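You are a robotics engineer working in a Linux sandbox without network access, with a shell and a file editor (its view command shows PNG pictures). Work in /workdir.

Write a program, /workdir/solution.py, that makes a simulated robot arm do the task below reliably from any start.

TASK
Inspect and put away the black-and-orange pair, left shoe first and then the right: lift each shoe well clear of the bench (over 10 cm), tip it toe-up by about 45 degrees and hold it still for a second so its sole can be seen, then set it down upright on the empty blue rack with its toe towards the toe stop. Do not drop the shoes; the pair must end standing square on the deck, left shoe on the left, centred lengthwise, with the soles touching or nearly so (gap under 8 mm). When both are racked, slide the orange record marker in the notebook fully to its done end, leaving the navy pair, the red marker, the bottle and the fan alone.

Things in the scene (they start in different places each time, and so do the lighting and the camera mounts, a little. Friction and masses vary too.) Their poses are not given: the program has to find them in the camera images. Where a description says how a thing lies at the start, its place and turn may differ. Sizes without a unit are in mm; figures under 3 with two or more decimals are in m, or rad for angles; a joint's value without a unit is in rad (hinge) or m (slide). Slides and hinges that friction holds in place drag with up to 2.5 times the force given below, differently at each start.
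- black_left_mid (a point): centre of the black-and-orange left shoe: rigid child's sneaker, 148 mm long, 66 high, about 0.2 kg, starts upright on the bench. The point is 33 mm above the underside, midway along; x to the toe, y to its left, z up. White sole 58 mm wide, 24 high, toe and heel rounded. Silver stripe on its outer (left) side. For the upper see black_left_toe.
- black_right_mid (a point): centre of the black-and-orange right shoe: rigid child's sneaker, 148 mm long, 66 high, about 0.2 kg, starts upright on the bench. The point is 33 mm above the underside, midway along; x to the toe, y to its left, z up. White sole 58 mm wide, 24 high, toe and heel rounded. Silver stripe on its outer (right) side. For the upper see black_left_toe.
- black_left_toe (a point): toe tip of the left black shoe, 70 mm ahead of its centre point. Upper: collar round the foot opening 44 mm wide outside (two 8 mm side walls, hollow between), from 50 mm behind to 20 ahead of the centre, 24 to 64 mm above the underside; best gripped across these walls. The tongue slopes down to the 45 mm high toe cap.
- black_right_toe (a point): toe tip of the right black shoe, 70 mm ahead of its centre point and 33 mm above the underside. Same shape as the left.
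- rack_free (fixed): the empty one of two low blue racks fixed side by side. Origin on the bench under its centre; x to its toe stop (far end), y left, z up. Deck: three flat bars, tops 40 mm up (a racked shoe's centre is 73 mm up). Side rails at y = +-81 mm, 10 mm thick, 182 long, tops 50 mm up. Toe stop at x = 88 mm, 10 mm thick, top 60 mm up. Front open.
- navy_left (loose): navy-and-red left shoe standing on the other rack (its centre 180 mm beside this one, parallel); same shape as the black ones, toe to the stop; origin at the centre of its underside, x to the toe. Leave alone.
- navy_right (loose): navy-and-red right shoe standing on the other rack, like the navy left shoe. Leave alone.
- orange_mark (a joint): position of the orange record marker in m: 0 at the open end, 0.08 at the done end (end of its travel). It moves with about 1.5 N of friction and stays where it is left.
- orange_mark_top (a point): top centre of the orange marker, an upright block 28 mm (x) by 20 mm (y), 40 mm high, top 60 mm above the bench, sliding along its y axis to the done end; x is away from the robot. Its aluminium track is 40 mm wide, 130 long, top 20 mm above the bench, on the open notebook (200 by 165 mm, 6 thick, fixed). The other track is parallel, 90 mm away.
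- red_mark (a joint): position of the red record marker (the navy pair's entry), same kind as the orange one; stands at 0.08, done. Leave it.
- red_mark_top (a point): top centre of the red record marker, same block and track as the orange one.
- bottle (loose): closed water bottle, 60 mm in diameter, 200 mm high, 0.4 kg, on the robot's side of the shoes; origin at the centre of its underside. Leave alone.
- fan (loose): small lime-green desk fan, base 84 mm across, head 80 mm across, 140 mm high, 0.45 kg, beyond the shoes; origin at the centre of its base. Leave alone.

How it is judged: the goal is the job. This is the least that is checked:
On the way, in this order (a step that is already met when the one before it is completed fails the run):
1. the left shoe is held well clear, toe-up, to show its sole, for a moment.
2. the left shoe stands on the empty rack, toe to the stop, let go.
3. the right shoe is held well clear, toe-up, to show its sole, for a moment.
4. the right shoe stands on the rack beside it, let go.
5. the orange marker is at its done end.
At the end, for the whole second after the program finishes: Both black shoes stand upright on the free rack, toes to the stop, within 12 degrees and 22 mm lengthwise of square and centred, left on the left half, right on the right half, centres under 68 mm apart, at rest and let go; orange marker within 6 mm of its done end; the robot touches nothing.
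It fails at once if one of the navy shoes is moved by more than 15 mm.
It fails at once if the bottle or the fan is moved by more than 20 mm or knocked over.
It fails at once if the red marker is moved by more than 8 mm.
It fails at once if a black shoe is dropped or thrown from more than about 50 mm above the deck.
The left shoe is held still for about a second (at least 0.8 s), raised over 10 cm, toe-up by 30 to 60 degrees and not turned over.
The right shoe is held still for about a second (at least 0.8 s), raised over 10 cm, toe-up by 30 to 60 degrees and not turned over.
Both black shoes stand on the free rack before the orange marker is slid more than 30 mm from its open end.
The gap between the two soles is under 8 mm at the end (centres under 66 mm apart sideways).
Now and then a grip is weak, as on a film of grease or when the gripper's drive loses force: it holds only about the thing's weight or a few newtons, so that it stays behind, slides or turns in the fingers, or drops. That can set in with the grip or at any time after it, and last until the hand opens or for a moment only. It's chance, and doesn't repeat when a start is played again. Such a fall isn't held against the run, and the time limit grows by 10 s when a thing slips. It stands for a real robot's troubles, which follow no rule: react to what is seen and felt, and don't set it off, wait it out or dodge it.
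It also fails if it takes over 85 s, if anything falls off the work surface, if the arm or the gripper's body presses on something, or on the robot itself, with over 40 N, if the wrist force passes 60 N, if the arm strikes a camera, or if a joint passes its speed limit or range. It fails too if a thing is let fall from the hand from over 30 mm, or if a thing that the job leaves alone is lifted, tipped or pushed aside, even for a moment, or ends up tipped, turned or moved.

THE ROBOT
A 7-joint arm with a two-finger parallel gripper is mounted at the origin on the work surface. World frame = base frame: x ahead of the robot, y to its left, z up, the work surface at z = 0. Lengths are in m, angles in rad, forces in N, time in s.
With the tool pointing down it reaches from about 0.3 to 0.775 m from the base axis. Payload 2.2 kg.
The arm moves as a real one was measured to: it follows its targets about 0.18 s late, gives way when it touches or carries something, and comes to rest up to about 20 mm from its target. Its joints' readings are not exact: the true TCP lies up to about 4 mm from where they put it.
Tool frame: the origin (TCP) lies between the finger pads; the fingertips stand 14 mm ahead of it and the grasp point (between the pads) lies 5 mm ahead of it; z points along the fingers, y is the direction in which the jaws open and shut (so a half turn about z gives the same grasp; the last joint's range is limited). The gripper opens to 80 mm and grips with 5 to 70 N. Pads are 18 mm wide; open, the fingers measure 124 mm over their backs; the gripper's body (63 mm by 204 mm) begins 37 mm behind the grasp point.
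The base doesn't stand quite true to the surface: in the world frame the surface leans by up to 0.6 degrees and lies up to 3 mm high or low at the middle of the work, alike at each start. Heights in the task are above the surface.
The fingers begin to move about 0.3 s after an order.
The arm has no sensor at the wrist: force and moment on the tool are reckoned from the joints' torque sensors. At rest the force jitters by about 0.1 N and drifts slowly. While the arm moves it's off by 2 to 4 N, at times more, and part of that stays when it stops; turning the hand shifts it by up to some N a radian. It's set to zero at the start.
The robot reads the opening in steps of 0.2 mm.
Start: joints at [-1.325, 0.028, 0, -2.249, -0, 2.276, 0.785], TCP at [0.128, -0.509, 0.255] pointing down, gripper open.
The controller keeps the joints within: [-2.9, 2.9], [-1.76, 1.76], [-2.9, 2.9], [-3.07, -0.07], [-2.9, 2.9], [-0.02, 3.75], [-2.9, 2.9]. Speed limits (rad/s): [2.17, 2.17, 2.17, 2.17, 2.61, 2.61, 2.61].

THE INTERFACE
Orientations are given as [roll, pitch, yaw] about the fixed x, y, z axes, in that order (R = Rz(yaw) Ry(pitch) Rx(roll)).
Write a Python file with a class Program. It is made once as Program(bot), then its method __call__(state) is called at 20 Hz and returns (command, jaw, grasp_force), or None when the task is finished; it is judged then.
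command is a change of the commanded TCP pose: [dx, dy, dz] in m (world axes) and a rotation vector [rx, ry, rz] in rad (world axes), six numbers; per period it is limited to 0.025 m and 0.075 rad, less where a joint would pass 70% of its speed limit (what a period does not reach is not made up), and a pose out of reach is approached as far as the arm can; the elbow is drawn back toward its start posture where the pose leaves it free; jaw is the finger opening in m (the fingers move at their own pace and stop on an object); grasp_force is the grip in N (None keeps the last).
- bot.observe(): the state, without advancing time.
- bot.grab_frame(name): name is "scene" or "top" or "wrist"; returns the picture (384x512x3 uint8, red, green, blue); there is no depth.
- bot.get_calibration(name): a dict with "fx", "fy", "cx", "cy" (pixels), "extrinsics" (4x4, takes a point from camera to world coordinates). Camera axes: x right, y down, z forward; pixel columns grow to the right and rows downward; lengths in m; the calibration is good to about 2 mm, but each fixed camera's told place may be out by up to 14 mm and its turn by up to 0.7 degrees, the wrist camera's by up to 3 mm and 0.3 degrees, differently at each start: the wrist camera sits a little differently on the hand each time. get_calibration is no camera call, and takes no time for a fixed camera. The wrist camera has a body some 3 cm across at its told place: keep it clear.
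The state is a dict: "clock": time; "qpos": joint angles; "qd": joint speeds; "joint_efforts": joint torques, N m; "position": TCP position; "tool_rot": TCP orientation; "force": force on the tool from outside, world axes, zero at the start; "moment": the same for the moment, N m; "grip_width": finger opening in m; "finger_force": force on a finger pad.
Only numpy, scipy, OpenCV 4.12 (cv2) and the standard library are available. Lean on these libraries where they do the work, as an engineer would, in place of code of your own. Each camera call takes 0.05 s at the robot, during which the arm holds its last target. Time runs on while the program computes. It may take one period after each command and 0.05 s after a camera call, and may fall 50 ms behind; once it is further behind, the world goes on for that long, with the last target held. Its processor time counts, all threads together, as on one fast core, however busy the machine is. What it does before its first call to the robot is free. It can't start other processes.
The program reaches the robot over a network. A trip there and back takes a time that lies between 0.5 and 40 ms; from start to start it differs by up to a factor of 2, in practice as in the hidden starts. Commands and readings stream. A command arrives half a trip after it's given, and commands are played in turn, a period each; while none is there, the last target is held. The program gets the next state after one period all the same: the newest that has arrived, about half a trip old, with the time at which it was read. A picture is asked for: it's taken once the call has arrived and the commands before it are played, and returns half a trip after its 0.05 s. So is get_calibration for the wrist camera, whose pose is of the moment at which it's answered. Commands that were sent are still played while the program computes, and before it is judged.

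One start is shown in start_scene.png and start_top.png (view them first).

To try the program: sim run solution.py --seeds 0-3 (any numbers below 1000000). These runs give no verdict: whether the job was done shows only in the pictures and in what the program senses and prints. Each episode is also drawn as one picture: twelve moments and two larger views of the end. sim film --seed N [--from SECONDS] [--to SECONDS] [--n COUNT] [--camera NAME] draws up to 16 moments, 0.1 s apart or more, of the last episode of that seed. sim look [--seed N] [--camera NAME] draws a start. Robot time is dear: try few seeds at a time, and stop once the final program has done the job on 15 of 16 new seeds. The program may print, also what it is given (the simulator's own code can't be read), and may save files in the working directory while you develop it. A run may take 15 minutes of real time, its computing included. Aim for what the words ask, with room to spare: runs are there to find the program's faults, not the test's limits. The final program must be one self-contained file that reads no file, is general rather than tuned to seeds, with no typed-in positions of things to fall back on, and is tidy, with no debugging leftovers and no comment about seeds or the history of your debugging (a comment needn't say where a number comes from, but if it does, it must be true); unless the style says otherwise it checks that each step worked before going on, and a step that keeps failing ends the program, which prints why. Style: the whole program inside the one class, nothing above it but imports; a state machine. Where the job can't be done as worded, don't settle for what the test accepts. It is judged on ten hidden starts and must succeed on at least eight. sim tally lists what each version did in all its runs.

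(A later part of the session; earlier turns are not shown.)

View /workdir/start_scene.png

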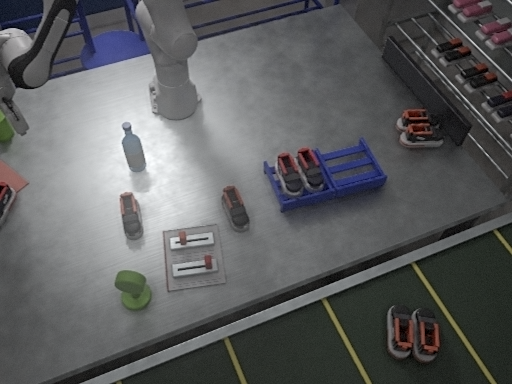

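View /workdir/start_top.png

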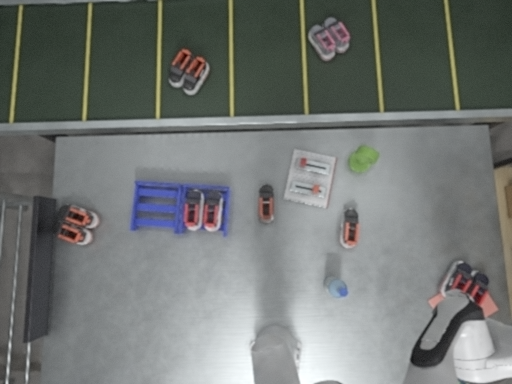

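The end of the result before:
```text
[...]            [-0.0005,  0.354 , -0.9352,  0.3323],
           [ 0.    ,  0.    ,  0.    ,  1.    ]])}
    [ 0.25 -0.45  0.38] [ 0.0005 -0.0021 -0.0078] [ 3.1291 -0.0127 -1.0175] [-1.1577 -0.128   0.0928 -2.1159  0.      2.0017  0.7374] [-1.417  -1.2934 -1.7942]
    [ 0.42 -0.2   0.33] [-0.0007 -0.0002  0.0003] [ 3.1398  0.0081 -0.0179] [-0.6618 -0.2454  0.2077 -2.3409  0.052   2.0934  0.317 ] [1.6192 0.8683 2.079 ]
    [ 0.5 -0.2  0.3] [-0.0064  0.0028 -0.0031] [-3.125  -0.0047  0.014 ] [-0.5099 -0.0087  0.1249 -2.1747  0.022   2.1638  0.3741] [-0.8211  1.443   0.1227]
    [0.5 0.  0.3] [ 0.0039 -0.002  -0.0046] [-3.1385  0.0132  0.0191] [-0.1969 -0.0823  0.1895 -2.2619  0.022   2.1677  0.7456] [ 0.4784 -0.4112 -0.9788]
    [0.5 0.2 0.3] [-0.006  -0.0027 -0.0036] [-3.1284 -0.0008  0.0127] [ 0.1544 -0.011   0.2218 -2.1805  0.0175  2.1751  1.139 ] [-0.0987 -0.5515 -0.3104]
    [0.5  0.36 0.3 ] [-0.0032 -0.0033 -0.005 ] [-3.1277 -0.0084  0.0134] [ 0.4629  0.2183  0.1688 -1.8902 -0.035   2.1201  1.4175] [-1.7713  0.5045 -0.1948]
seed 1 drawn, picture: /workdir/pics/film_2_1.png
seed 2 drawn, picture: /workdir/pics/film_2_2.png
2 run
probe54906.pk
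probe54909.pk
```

```bash
cd /workdir; python3 -c "
import cv2,numpy as np,pickle
np.set_printoptions(precision=4,suppress=True,linewidth=200)
from scipy.spatial.transform import Rotation as Rot
for k,f in enumerate(['d/probe54909.pk','d/probe54906.pk']):
  L,tr=pickle.load(open(f,'rb'))
  I=[l[1][:,:,::-1] for l in L[3:]]
  cv2.imwrite(f'm{k}.png',np.vstack([np.hstack(I[0:3]),np.hstack(I[3:6])]))
  for l in L[2:5]:
    T=np.eye(4);T[:3,:3]=Rot.from_euler('xyz',l[3]['tool_rot']).as_matrix();T[:3,3]=l[3]['position']
    print(np.linalg.inv(T)@l[2]['extrinsics'])
print(np.array(tr)[88:180:2])
"
```

View /workdir/m0.png

View /workdir/m1.png

```text
[[ 0.0009 -0.9365 -0.3506  0.0771]
 [ 1.      0.001  -0.0002 -0.0149]
 [ 0.0005 -0.3506  0.9365 -0.0794]
 [ 0.      0.      0.      1.    ]]
[[ 0.0009 -0.9365 -0.3506  0.0771]
 [ 1.      0.001  -0.0002 -0.0149]
 [ 0.0005 -0.3506  0.9365 -0.0794]
 [ 0.      0.      0.      1.    ]]
[[ 0.0009 -0.9365 -0.3506  0.0771]
 [ 1.      0.001  -0.0002 -0.0149]
 [ 0.0005 -0.3506  0.9365 -0.0794]
 [ 0.      0.      0.      1.    ]]
[[ 0.0009 -0.9365 -0.3506  0.0771]
 [ 1.      0.001  -0.0002 -0.0149]
 [ 0.0005 -0.3506  0.9365 -0.0794]
 [ 0.      0.      0.      1.    ]]
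[[ 0.0009 -0.9365 -0.3506  0.0771]
 [ 1.      0.001  -0.0002 -0.0149]
 [ 0.0005 -0.3506  0.9365 -0.0794]
 [ 0.      0.      0.      1.    ]]
[[ 0.0008 -0.9365 -0.3507  0.0771]
 [ 1.      0.0009 -0.0001 -0.0149]
 [ 0.0004 -0.3507  0.9365 -0.0794]
 [ 0.      0.      0.      1.    ]]
[[ 4.7917  0.4202 -0.2     0.3299  0.4194 -0.1998  0.3303  1.9908  0.7175  1.9506]
 [ 4.8917  0.422  -0.2     0.3293  0.4194 -0.1997  0.3304  2.0822  0.6055  2.0072]
 [ 4.9917  0.4254 -0.2     0.328   0.4197 -0.1995  0.3305  1.8151  0.7527  2.046 ]
 [ 5.0917  0.4303 -0.2     0.3261  0.4207 -0.199   0.3301  1.6271  0.7067  1.9609]
 [ 5.1917  0.4365 -0.2     0.3238  0.4226 -0.1982  0.3285  0.9824  0.7791  2.8048]
 [ 5.2917  0.4437 -0.2     0.3211  0.4254 -0.1972  0.3255  0.0253  1.2948  2.5136]
 [ 5.3917  0.4517 -0.2     0.3181  0.4297 -0.1961  0.3221 -1.6879  1.483   2.6973]
 [ 5.4917  0.46   -0.2     0.315   0.4358 -0.1955  0.319  -2.119   1.649   2.5194]
 [ 5.5917  0.4683 -0.2     0.3119  0.4432 -0.1954  0.3162 -2.4406  2.1203  1.5607]
 [ 5.6917  0.4763 -0.2     0.3089  0.4513 -0.1955  0.3131 -1.8121  1.6717  1.9329]
 [ 5.7917  0.4835 -0.2     0.3062  0.4597 -0.1956  0.3099 -1.7753  1.4864  2.4561]
 [ 5.8917  0.4897 -0.2     0.3039  0.4677 -0.1956  0.3066 -1.9141  1.3947  2.2845]
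 [ 5.9917  0.4946 -0.2     0.302   0.4751 -0.1957  0.3036 -2.3168  1.9137  2.0252]
 [ 6.0917  0.498  -0.2     0.3007  0.4815 -0.1958  0.301  -1.5994  2.9051  1.1806]
 [ 6.1917  0.4998 -0.2     0.3001  0.4866 -0.196   0.299  -1.3813  2.256   1.2625]
 [ 6.2917  0.5    -0.2     0.3     0.4903 -0.1963  0.2975 -0.1001  1.2667  0.7817]
 [ 6.3917  0.5    -0.2     0.3     0.4924 -0.1966  0.2967 -0.1844  1.1919  0.3614]
 [ 6.4917  0.5    -0.2     0.3     0.4933 -0.1969  0.2965 -0.8361  1.1698  0.327 ]
 [ 6.5917  0.5    -0.2     0.3     0.4935 -0.1971  0.2967 -0.9365  1.2977  0.2785]
 [ 6.6917  0.5    -0.2     0.3     0.4936 -0.1972  0.2969 -0.9565  1.3309  0.1537]
 [ 6.7917  0.5    -0.2     0.3     0.4936 -0.1972  0.2969 -0.8172  1.408   0.0841]
 [ 6.8917  0.5    -0.2     0.3     0.4936 -0.1972  0.2969 -0.6852  1.3883  0.1111]
 [ 7.0667  0.5    -0.1995  0.3     0.4936 -0.1972  0.2969 -0.8224  1.332   0.1093]
 [ 7.1667  0.5    -0.1951  0.3     0.4937 -0.1971  0.2969 -0.9159  1.2565  0.1876]
 [ 7.2667  0.5    -0.1866  0.3     0.494  -0.1961  0.2969 -1.4668  0.7072  0.319 ]
 [ 7.3667  0.5    -0.1743  0.3     0.4955 -0.1925  0.2969 -1.1065  0.8529 -0.0484]
 [ 7.4667  0.5    -0.1588  0.3     0.4982 -0.1853  0.2969 -1.2214  0.5445 -0.5419]
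 [ 7.5667  0.5    -0.1407  0.3     0.5018 -0.1744  0.2966 -2.3967 -0.0874  0.2295]
 [ 7.6667  0.5    -0.1208  0.3     0.505  -0.1595  0.2952 -0.6282 -0.5207 -1.2126]
 [ 7.7667  0.5    -0.1     0.3     0.5069 -0.1412  0.2939 -0.9946 -0.1017 -0.918 ]
 [ 7.8667  0.5    -0.0792  0.3     0.5076 -0.1205  0.2936 -0.2171 -0.2342 -0.8755]
 [ 7.9667  0.5    -0.0593  0.3     0.5076 -0.0989  0.2941  0.1027 -0.8514 -0.0412]
 [ 8.0667  0.5    -0.0412  0.3     0.507  -0.0777  0.2949  0.187   1.6243  1.0447]
 [ 8.1667  0.5    -0.0257  0.3     0.5062 -0.0577  0.2955 -0.4457  0.0782  0.1651]
 [ 8.2667  0.5    -0.0134  0.3     0.5055 -0.0399  0.2958 -1.8285  0.2684 -0.4153]
 [ 8.3667  0.5    -0.0049  0.3     0.5049 -0.0249  0.2958 -0.8417  0.7744 -0.3259]
 [ 8.4667  0.5    -0.0005  0.3     0.5044 -0.0134  0.2957  1.3118  0.3259 -0.6458]
 [ 8.5667  0.5    -0.      0.3     0.5042 -0.0058  0.2955 -0.0017 -0.2492 -0.8981]
 [ 8.6667  0.5    -0.      0.3     0.5041 -0.002   0.2954  0.2651 -0.6638 -0.4445]
 [ 8.7667  0.5    -0.      0.3     0.504  -0.0011  0.2953  0.0834 -1.0092 -0.9243]
 [ 8.8667  0.5    -0.      0.3     0.504  -0.0014  0.2953  0.3382 -0.7154 -0.5105]
 [ 8.9667  0.5    -0.      0.3     0.504  -0.0019  0.2953  0.6199 -0.3298 -1.0539]
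 [ 9.0667  0.5    -0.      0.3     0.504  -0.0021  0.2954  0.5389 -0.1985 -0.9469]
 [ 9.1667  0.5    -0.      0.3     0.504  -0.0021  0.2954  0.535  -0.3948 -0.909 ]
 [ 9.3417  0.5     0.0005  0.3     0.5039 -0.0018  0.2954  0.5208 -0.4303 -0.9688]
 [ 9.4417  0.5     0.0049  0.3     0.5039 -0.0016  0.2954  0.4661 -0.6885 -0.9173]]
```

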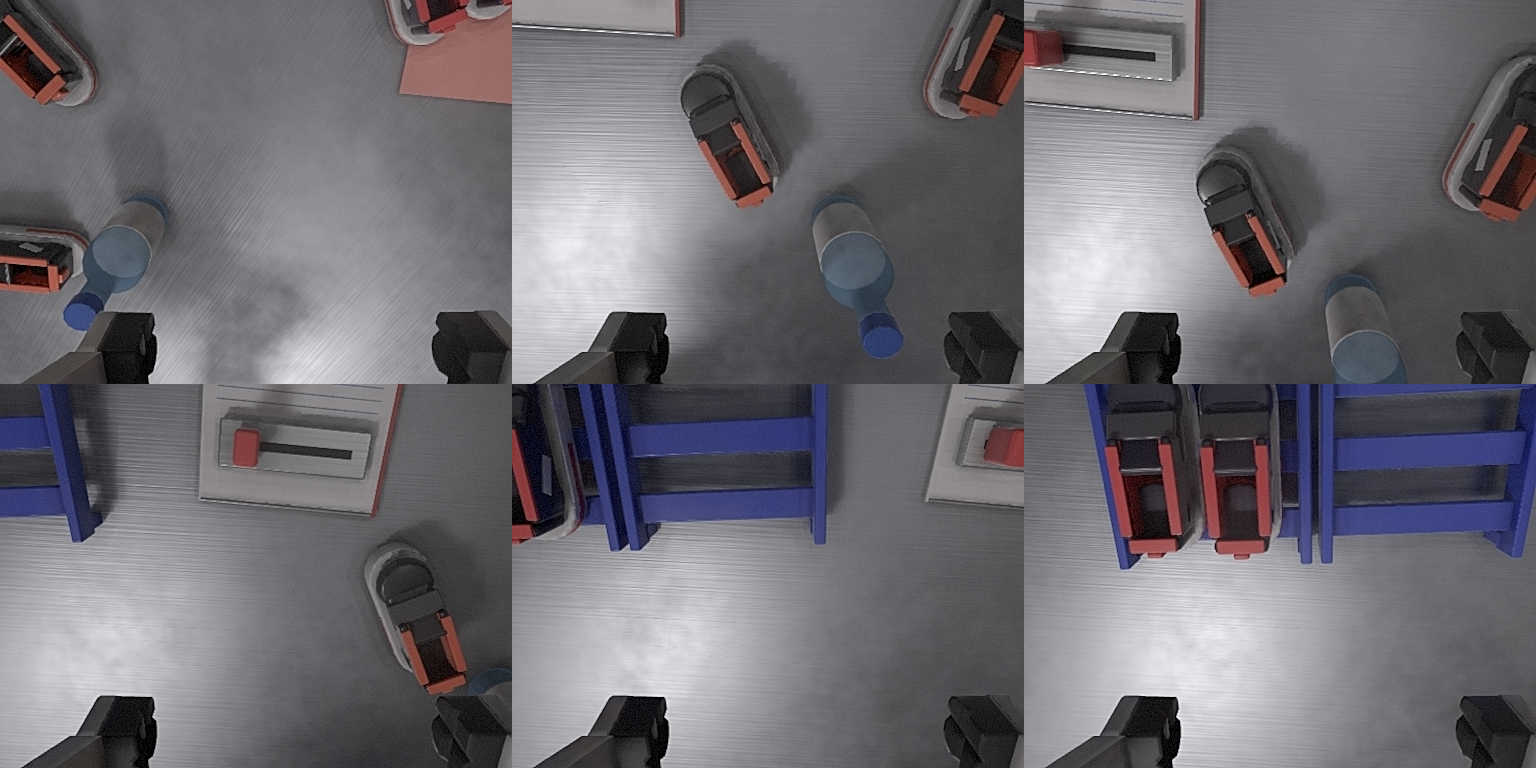

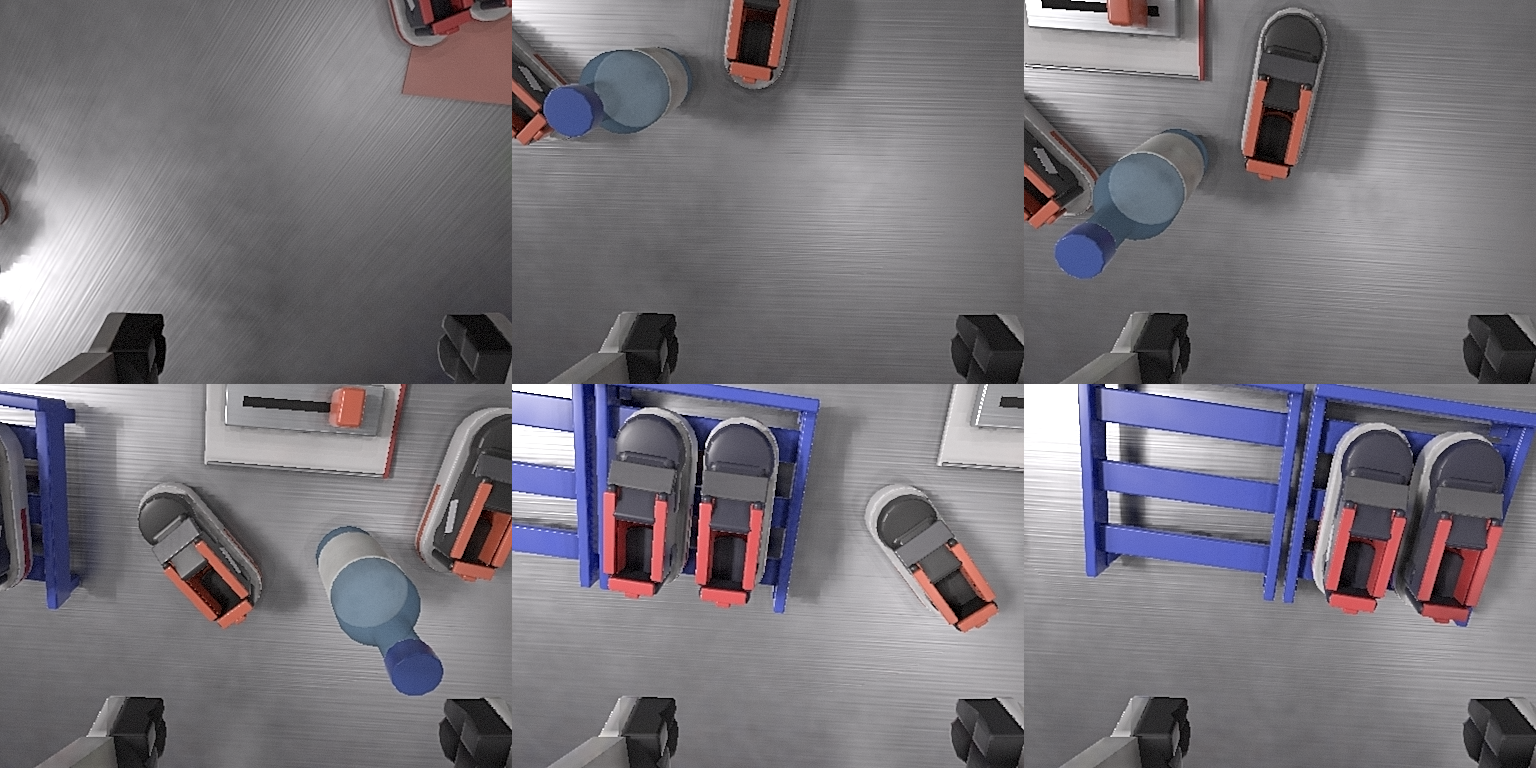

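```bash
cd /workdir; python3 -c "
import cv2,numpy as np,pickle
A,_=pickle.load(open('d/probe54909.pk','rb'));B,_=pickle.load(open('d/probe54906.pk','rb'))
def c(L,i,x,y,w=128,h=192): return cv2.resize(L[i][1][y:y+h,x:x+w,::-1],None,fx=4,fy=4,interpolation=cv2.INTER_CUBIC)
cv2.imwrite('m.png',np.vstack([np.hstack([c(B,5,190,0),c(B,6,384,20),c(A,5,384,45)]),np.hstack([c(A,5,160,125),c(B,6,135,80),c(A,3,0,192)])]))
"; mkdir -p looks; for s in $(seq 10 39); do p=$(sim look --seed $s --camera top | cut -d' ' -f2); mv $p looks/top$s.png; done
python3 -c "
import cv2,numpy as np
I=[cv2.imread(f'looks/top{i}.png')[105:305,110:420] for i in range(10,40)]
cv2.imwrite('m2.png',np.vstack([np.hstack(I[i:i+5]) for i in range(0,30,5)]))"
```

View /workdir/m.png

View /workdir/m2.png

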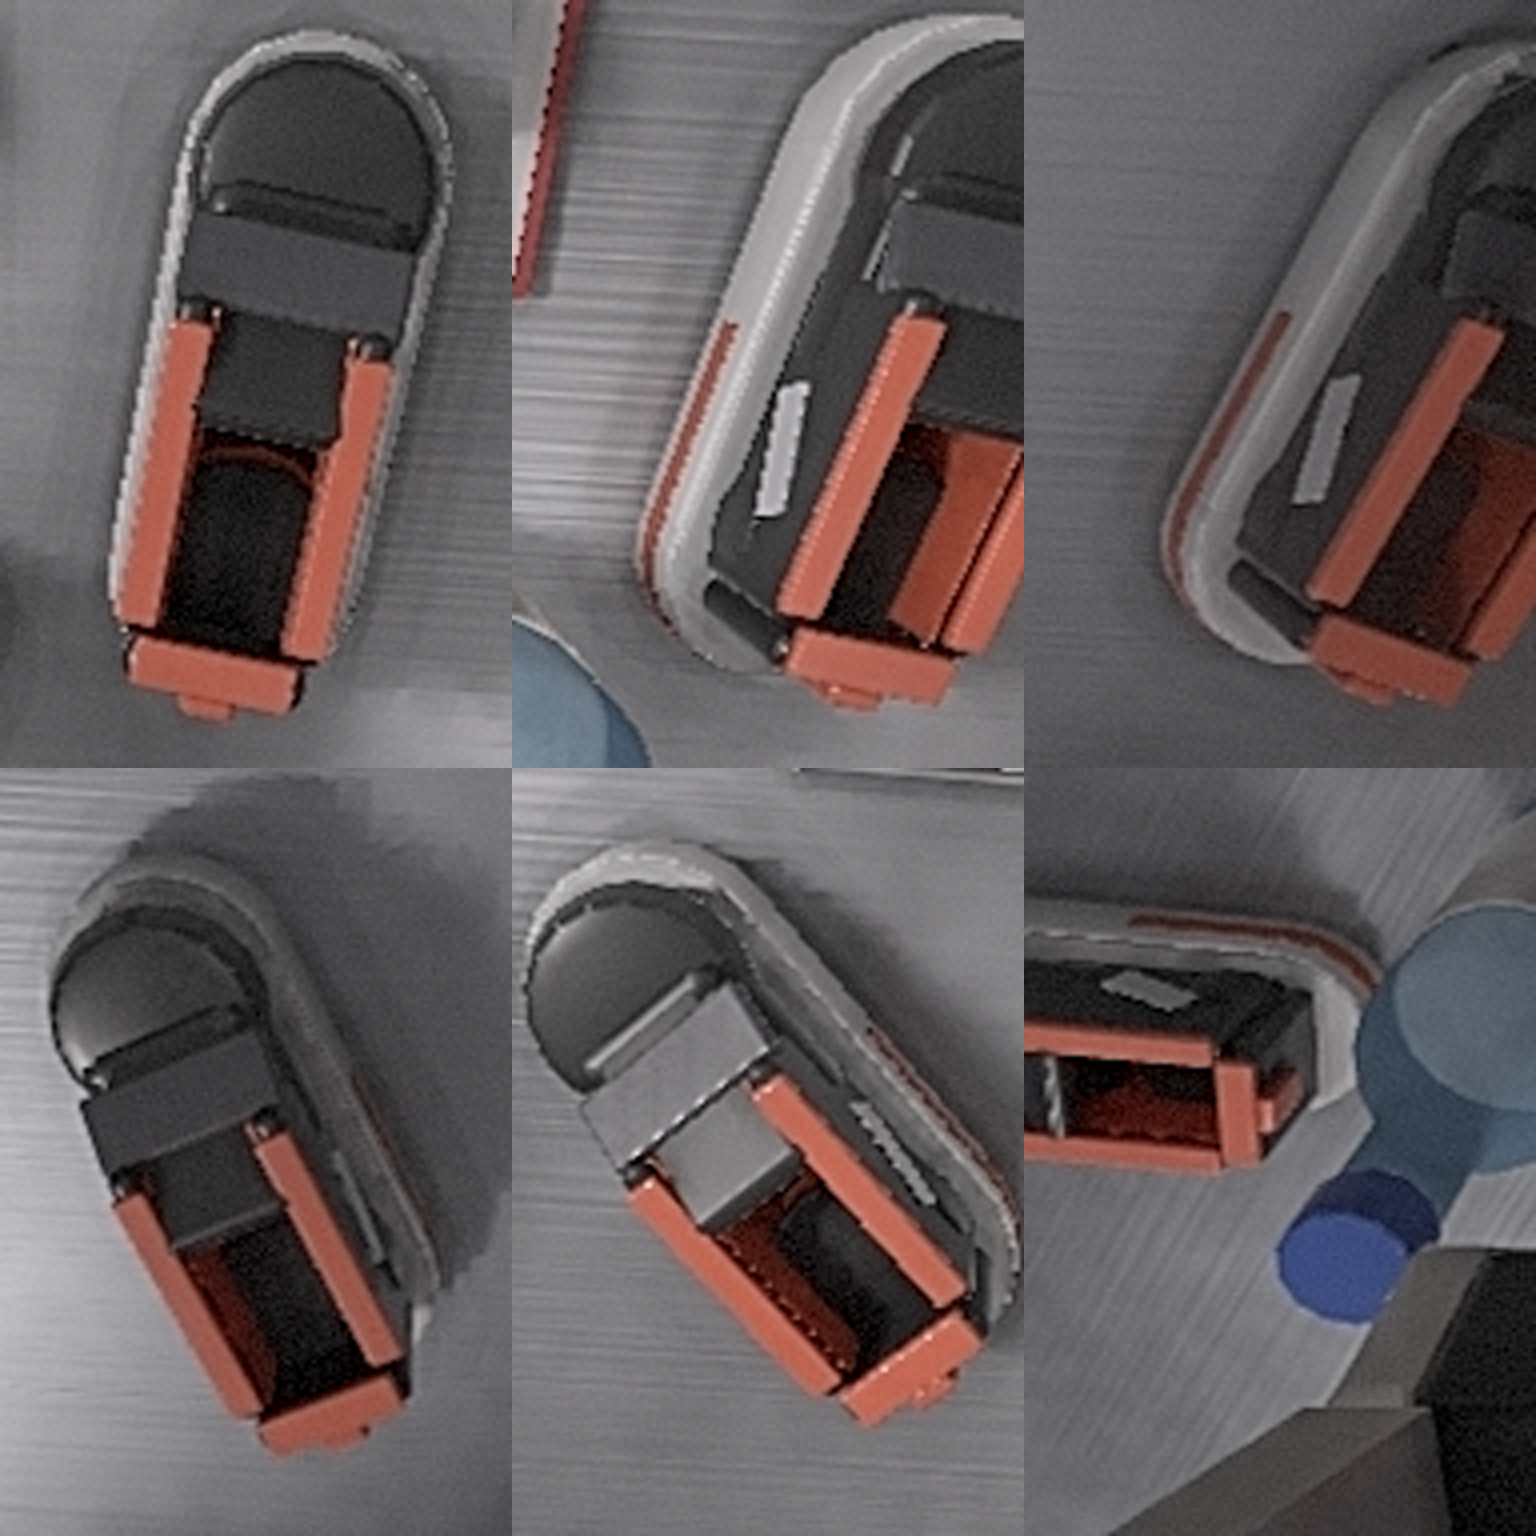

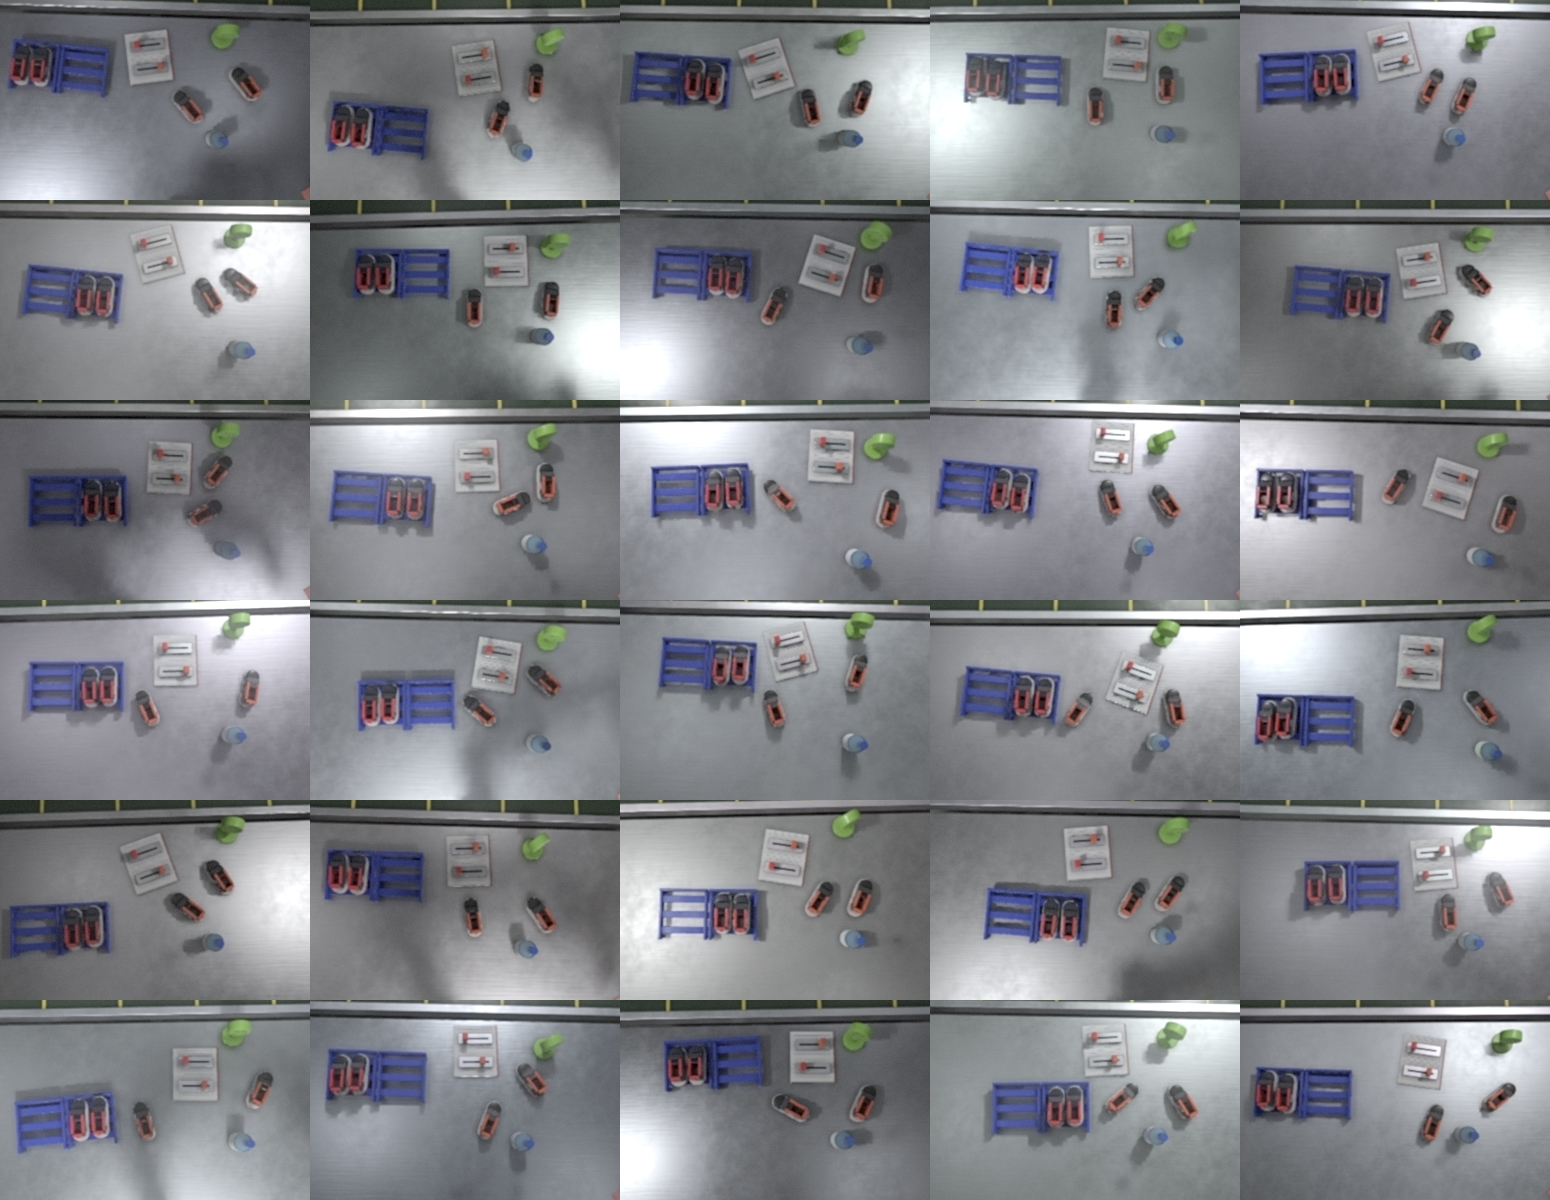

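```bash
cd /workdir; cat > util.py <<'E'
import cv2,numpy as np,pickle
np.set_printoptions(precision=4,suppress=True,linewidth=200)
def proj(c,P):
    E=c['extrinsics'];q=(P-E[:3,3])@E[:3,:3]
    return np.stack([q[...,0]/q[...,2]*c['fx']+c['cx'],q[...,1]/q[...,2]*c['fy']+c['cy']],-1)
def back(c,u,v,z):
    E=c['extrinsics'];d=E[:3,:3]@[(u-c['cx'])/c['fx'],(v-c['cy'])/c['fy'],1]
    return E[:3,3]+d*(z-E[2,3])/d[2]
def rect(img,c,x,y,yaw,z,hx,hy,res,grid=.01):
    a,b=np.meshgrid(np.arange(hx,-hx,-res),np.arange(hy,-hy,-res),indexing='ij')
    P=np.stack([x+a*np.cos(yaw)-b*np.sin(yaw),y+a*np.sin(yaw)+b*np.cos(yaw),a*0+z],-1)
    uv=proj(c,P).astype('f4');o=cv2.remap(np.ascontiguousarray(img[:,:,::-1]),uv[...,0],uv[...,1],cv2.INTER_CUBIC)
    if grid:
      for g in np.arange(-20,21)*grid:
       for h in np.arange(-20,21)*grid:
        cv2.circle(o,(int(round((hy-g)/res)),int(round((hx-h)/res))),1,(0,255,255) if abs(g*h)<1e-9 else (0,255,0),-1)
    return o
E
python3 -c "
from util import *
A,_=pickle.load(open('d/probe54909.pk','rb'));B,_=pickle.load(open('d/probe54906.pk','rb'))
l=B[5];c=l[2]
a=back(c,190+283/4,342/4,.066);b=back(c,190+222/4,642/4,.066);print(a,b,np.linalg.norm(a-b))
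d=(a-b)/np.linalg.norm(a-b);m=b+.05*d;yaw=np.arctan2(d[1],d[0]);print(m,yaw)
o=[rect(B[i][1],B[i][2],m[0],m[1],yaw,.066,.09,.045,.0002) for i in (4,5,6)]
cv2.imwrite('m.png',np.hstack(o))
l=B[8];c=l[2];p=back(c,165,100,.04);print(p)
o=[rect(l[1],c,p[0],p[1],-.11,z,.12,.11,.0003) for z in (.04,.05)]
cv2.imwrite('m2.png',np.hstack(o))
o=[rect(L[0][1],L[0][2],.55,0.1,0,0.04,.35,.7,.001,.1) for L in (A,B)]
cv2.imwrite('m3.png',np.vstack(o))
"
```

View /workdir/m.png

View /workdir/m2.png

View /workdir/m3.png

```text
[ 0.5402 -0.1843  0.066 ] [ 0.4803 -0.1731  0.066 ] 0.06096586519492738
[ 0.5294 -0.1823  0.066 ] -0.18393748021015574
[0.5291 0.4486 0.04  ]
```

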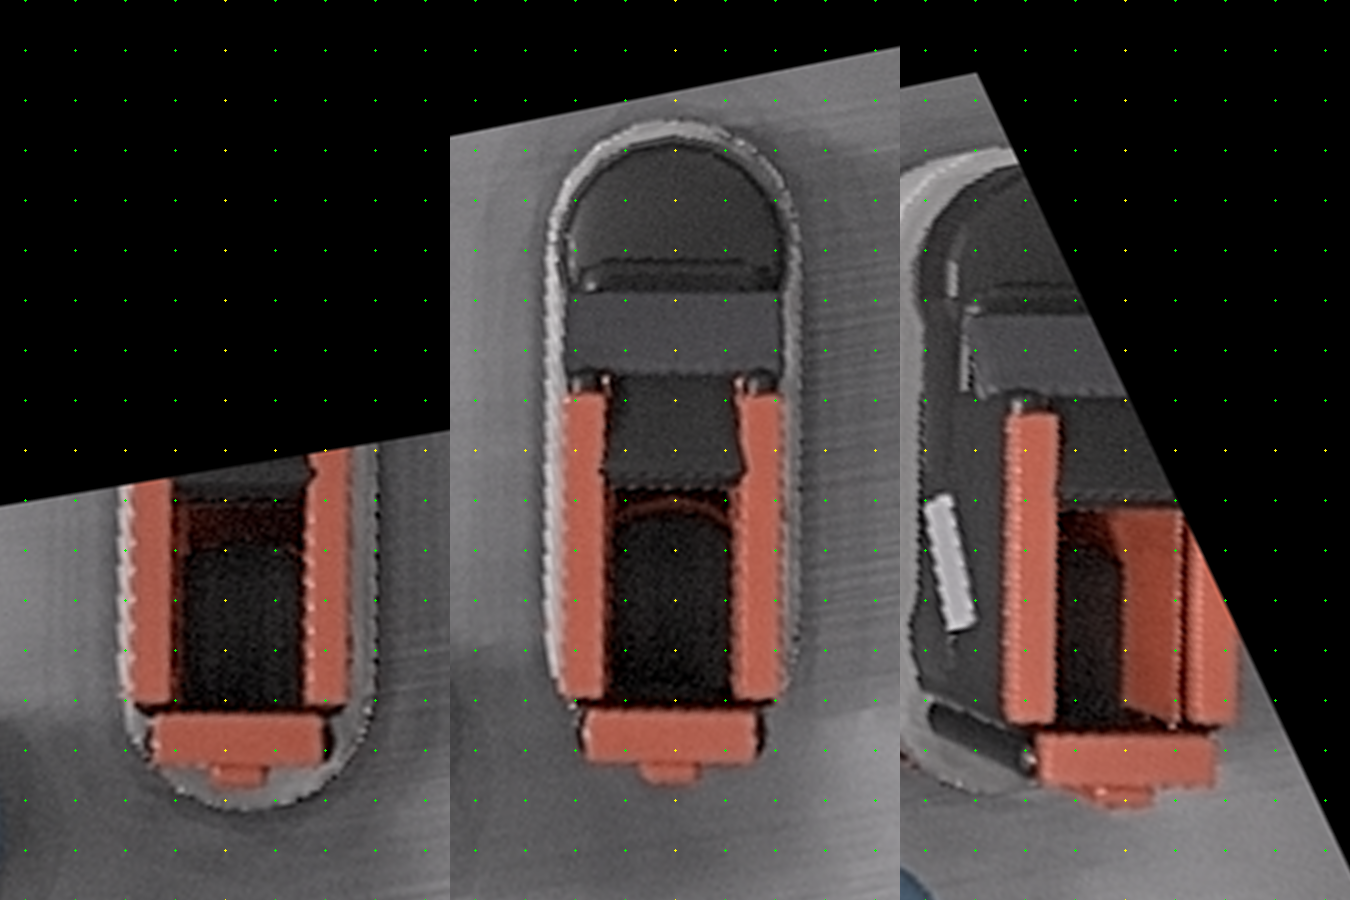

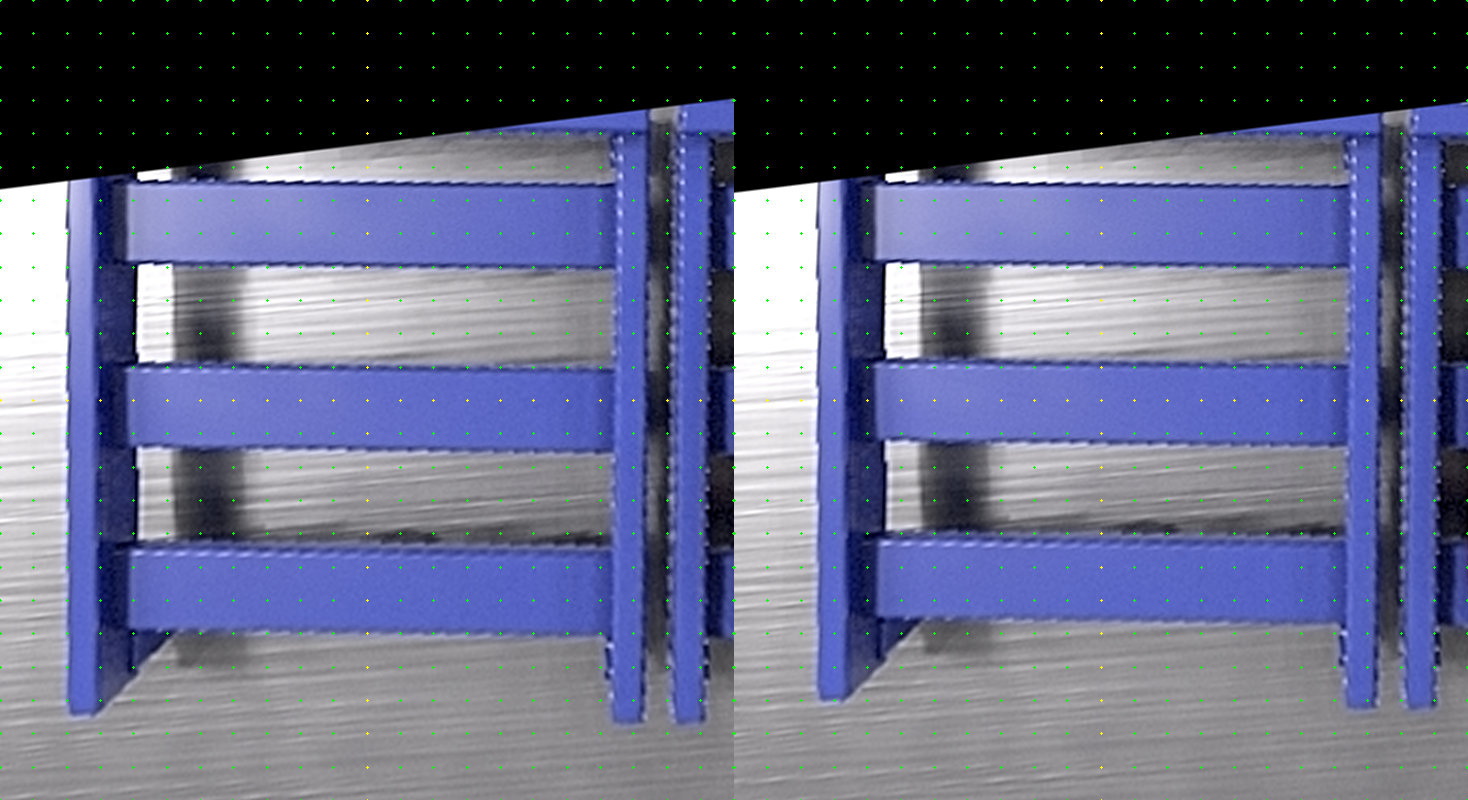

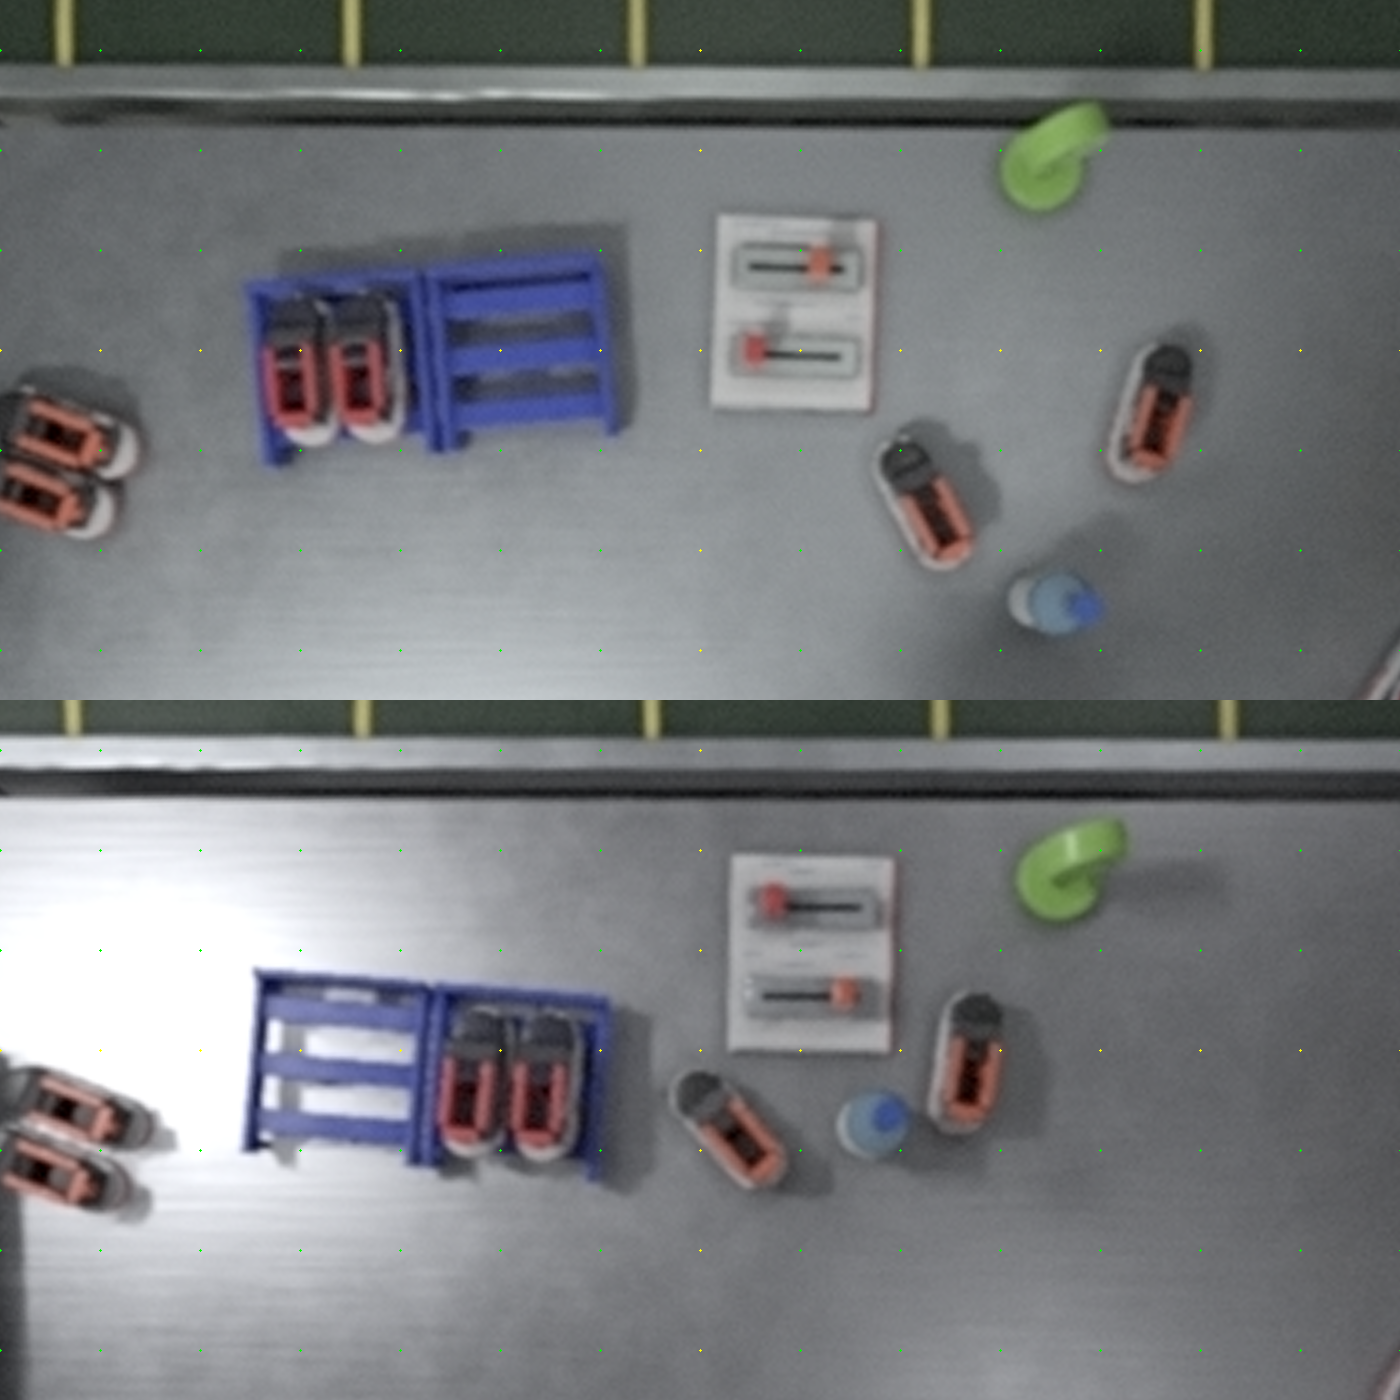

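```bash
cd /workdir; cat > t1.py <<'E'
from util import *
from scipy.optimize import least_squares
from scipy.spatial.transform import Rotation as Rot
A,trA=pickle.load(open('d/probe54909.pk','rb'));B,trB=pickle.load(open('d/probe54906.pk','rb'))
def fk(q):
    T=np.eye(4);out=[]
    for (a,d,al),t in zip([(0,.333,0),(0,0,-1),(0,.316,1),(.0825,0,1),(-.0825,.384,-1),(0,0,1),(.088,0,1)],q):
        al*=np.pi/2;c,s,ca,sa=np.cos(t),np.sin(t),np.cos(al),np.sin(al)
        T=T@np.array([[c,-s,0,a],[s*ca,c*ca,-sa,-d*sa],[s*sa,c*sa,ca,d*ca],[0,0,0,1]]);out.append(T)
    return out
for l in A[2:6]:
    T=fk(l[3]['qpos'])[-1];print(T[:3,:3].T@(l[3]['position']-T[:3,3]))
for tr in (trA,trB):
  tr=np.array(tr)
  best=[]
  for a in np.arange(.2,.8,.02):
   for n in (1,2,3):
    for dl in (0,1,2):
      f=[tr[0,1:4].copy() for _ in range(n)];e=[]
      for i in range(len(tr)):
        u=tr[max(i-dl,0),1:4]
        for k in range(n): f[k]=f[k]+a*(u-f[k]);u=f[k]
        e.append(u-tr[i,4:7])
      best.append((np.sqrt(np.mean(np.square(e))),a,n,dl))
  print(sorted(best)[:4])
# stripe on wall plane
def wall(l,x,y,yaw,side):
    a,z=np.meshgrid(np.arange(-.08,.08,.0002),np.arange(.075,-.005,-.0002))
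    b=side*.022
    P=np.stack([x+a*np.cos(yaw)-b*np.sin(yaw),y+a*np.sin(yaw)+b*np.cos(yaw),z],-1)
    uv=proj(l[2],P).astype('f4');o=cv2.remap(np.ascontiguousarray(l[1][:,:,::-1]),uv[...,0],uv[...,1],cv2.INTER_CUBIC)
    o[25::50,::50]=(0,255,0);o[25::50,400]=(0,255,255);o[26::50,::50]=(0,255,0)
    return o
l=B[6];yaw=-.184
x,y=.5294-.0075*np.cos(yaw),-.1823-.0075*np.sin(yaw)
cv2.imwrite('m.png',np.vstack([wall(l,x,y,yaw,1)]))
for L,i,u,v in((B,4,60,110),(B,5,60,250),(B,6,414,284),(A,4,369,335),(A,3,81,311)): print(back(L[i][2],u,v,.2))
E
python3 t1.py
```

View /workdir/m.png

```text
[-0.     -0.      0.2056]
[-0.     -0.      0.2056]
[-0.     -0.      0.2056]
[-0.     -0.      0.2056]
[(np.float64(0.004412821656682647), np.float64(0.5799999999999998), 3, 2), (np.float64(0.004420824855211525), np.float64(0.5999999999999999), 3, 2), (np.float64(0.004427761484809082), np.float64(0.47999999999999987), 2, 2), (np.float64(0.004436173787692174), np.float64(0.49999999999999983), 2, 2)]
[(np.float64(0.004413405272791154), np.float64(0.5799999999999998), 3, 2), (np.float64(0.004421444787509849), np.float64(0.5999999999999999), 3, 2), (np.float64(0.0044283467286947535), np.float64(0.47999999999999987), 2, 2), (np.float64(0.004436793557198406), np.float64(0.49999999999999983), 2, 2)]
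[ 0.4637 -0.0844  0.2   ]
[ 0.4695 -0.0825  0.2   ]
[ 0.4628 -0.072   0.2   ]
[ 0.3125 -0.2608  0.2   ]
[ 0.313  -0.2807  0.2   ]
```

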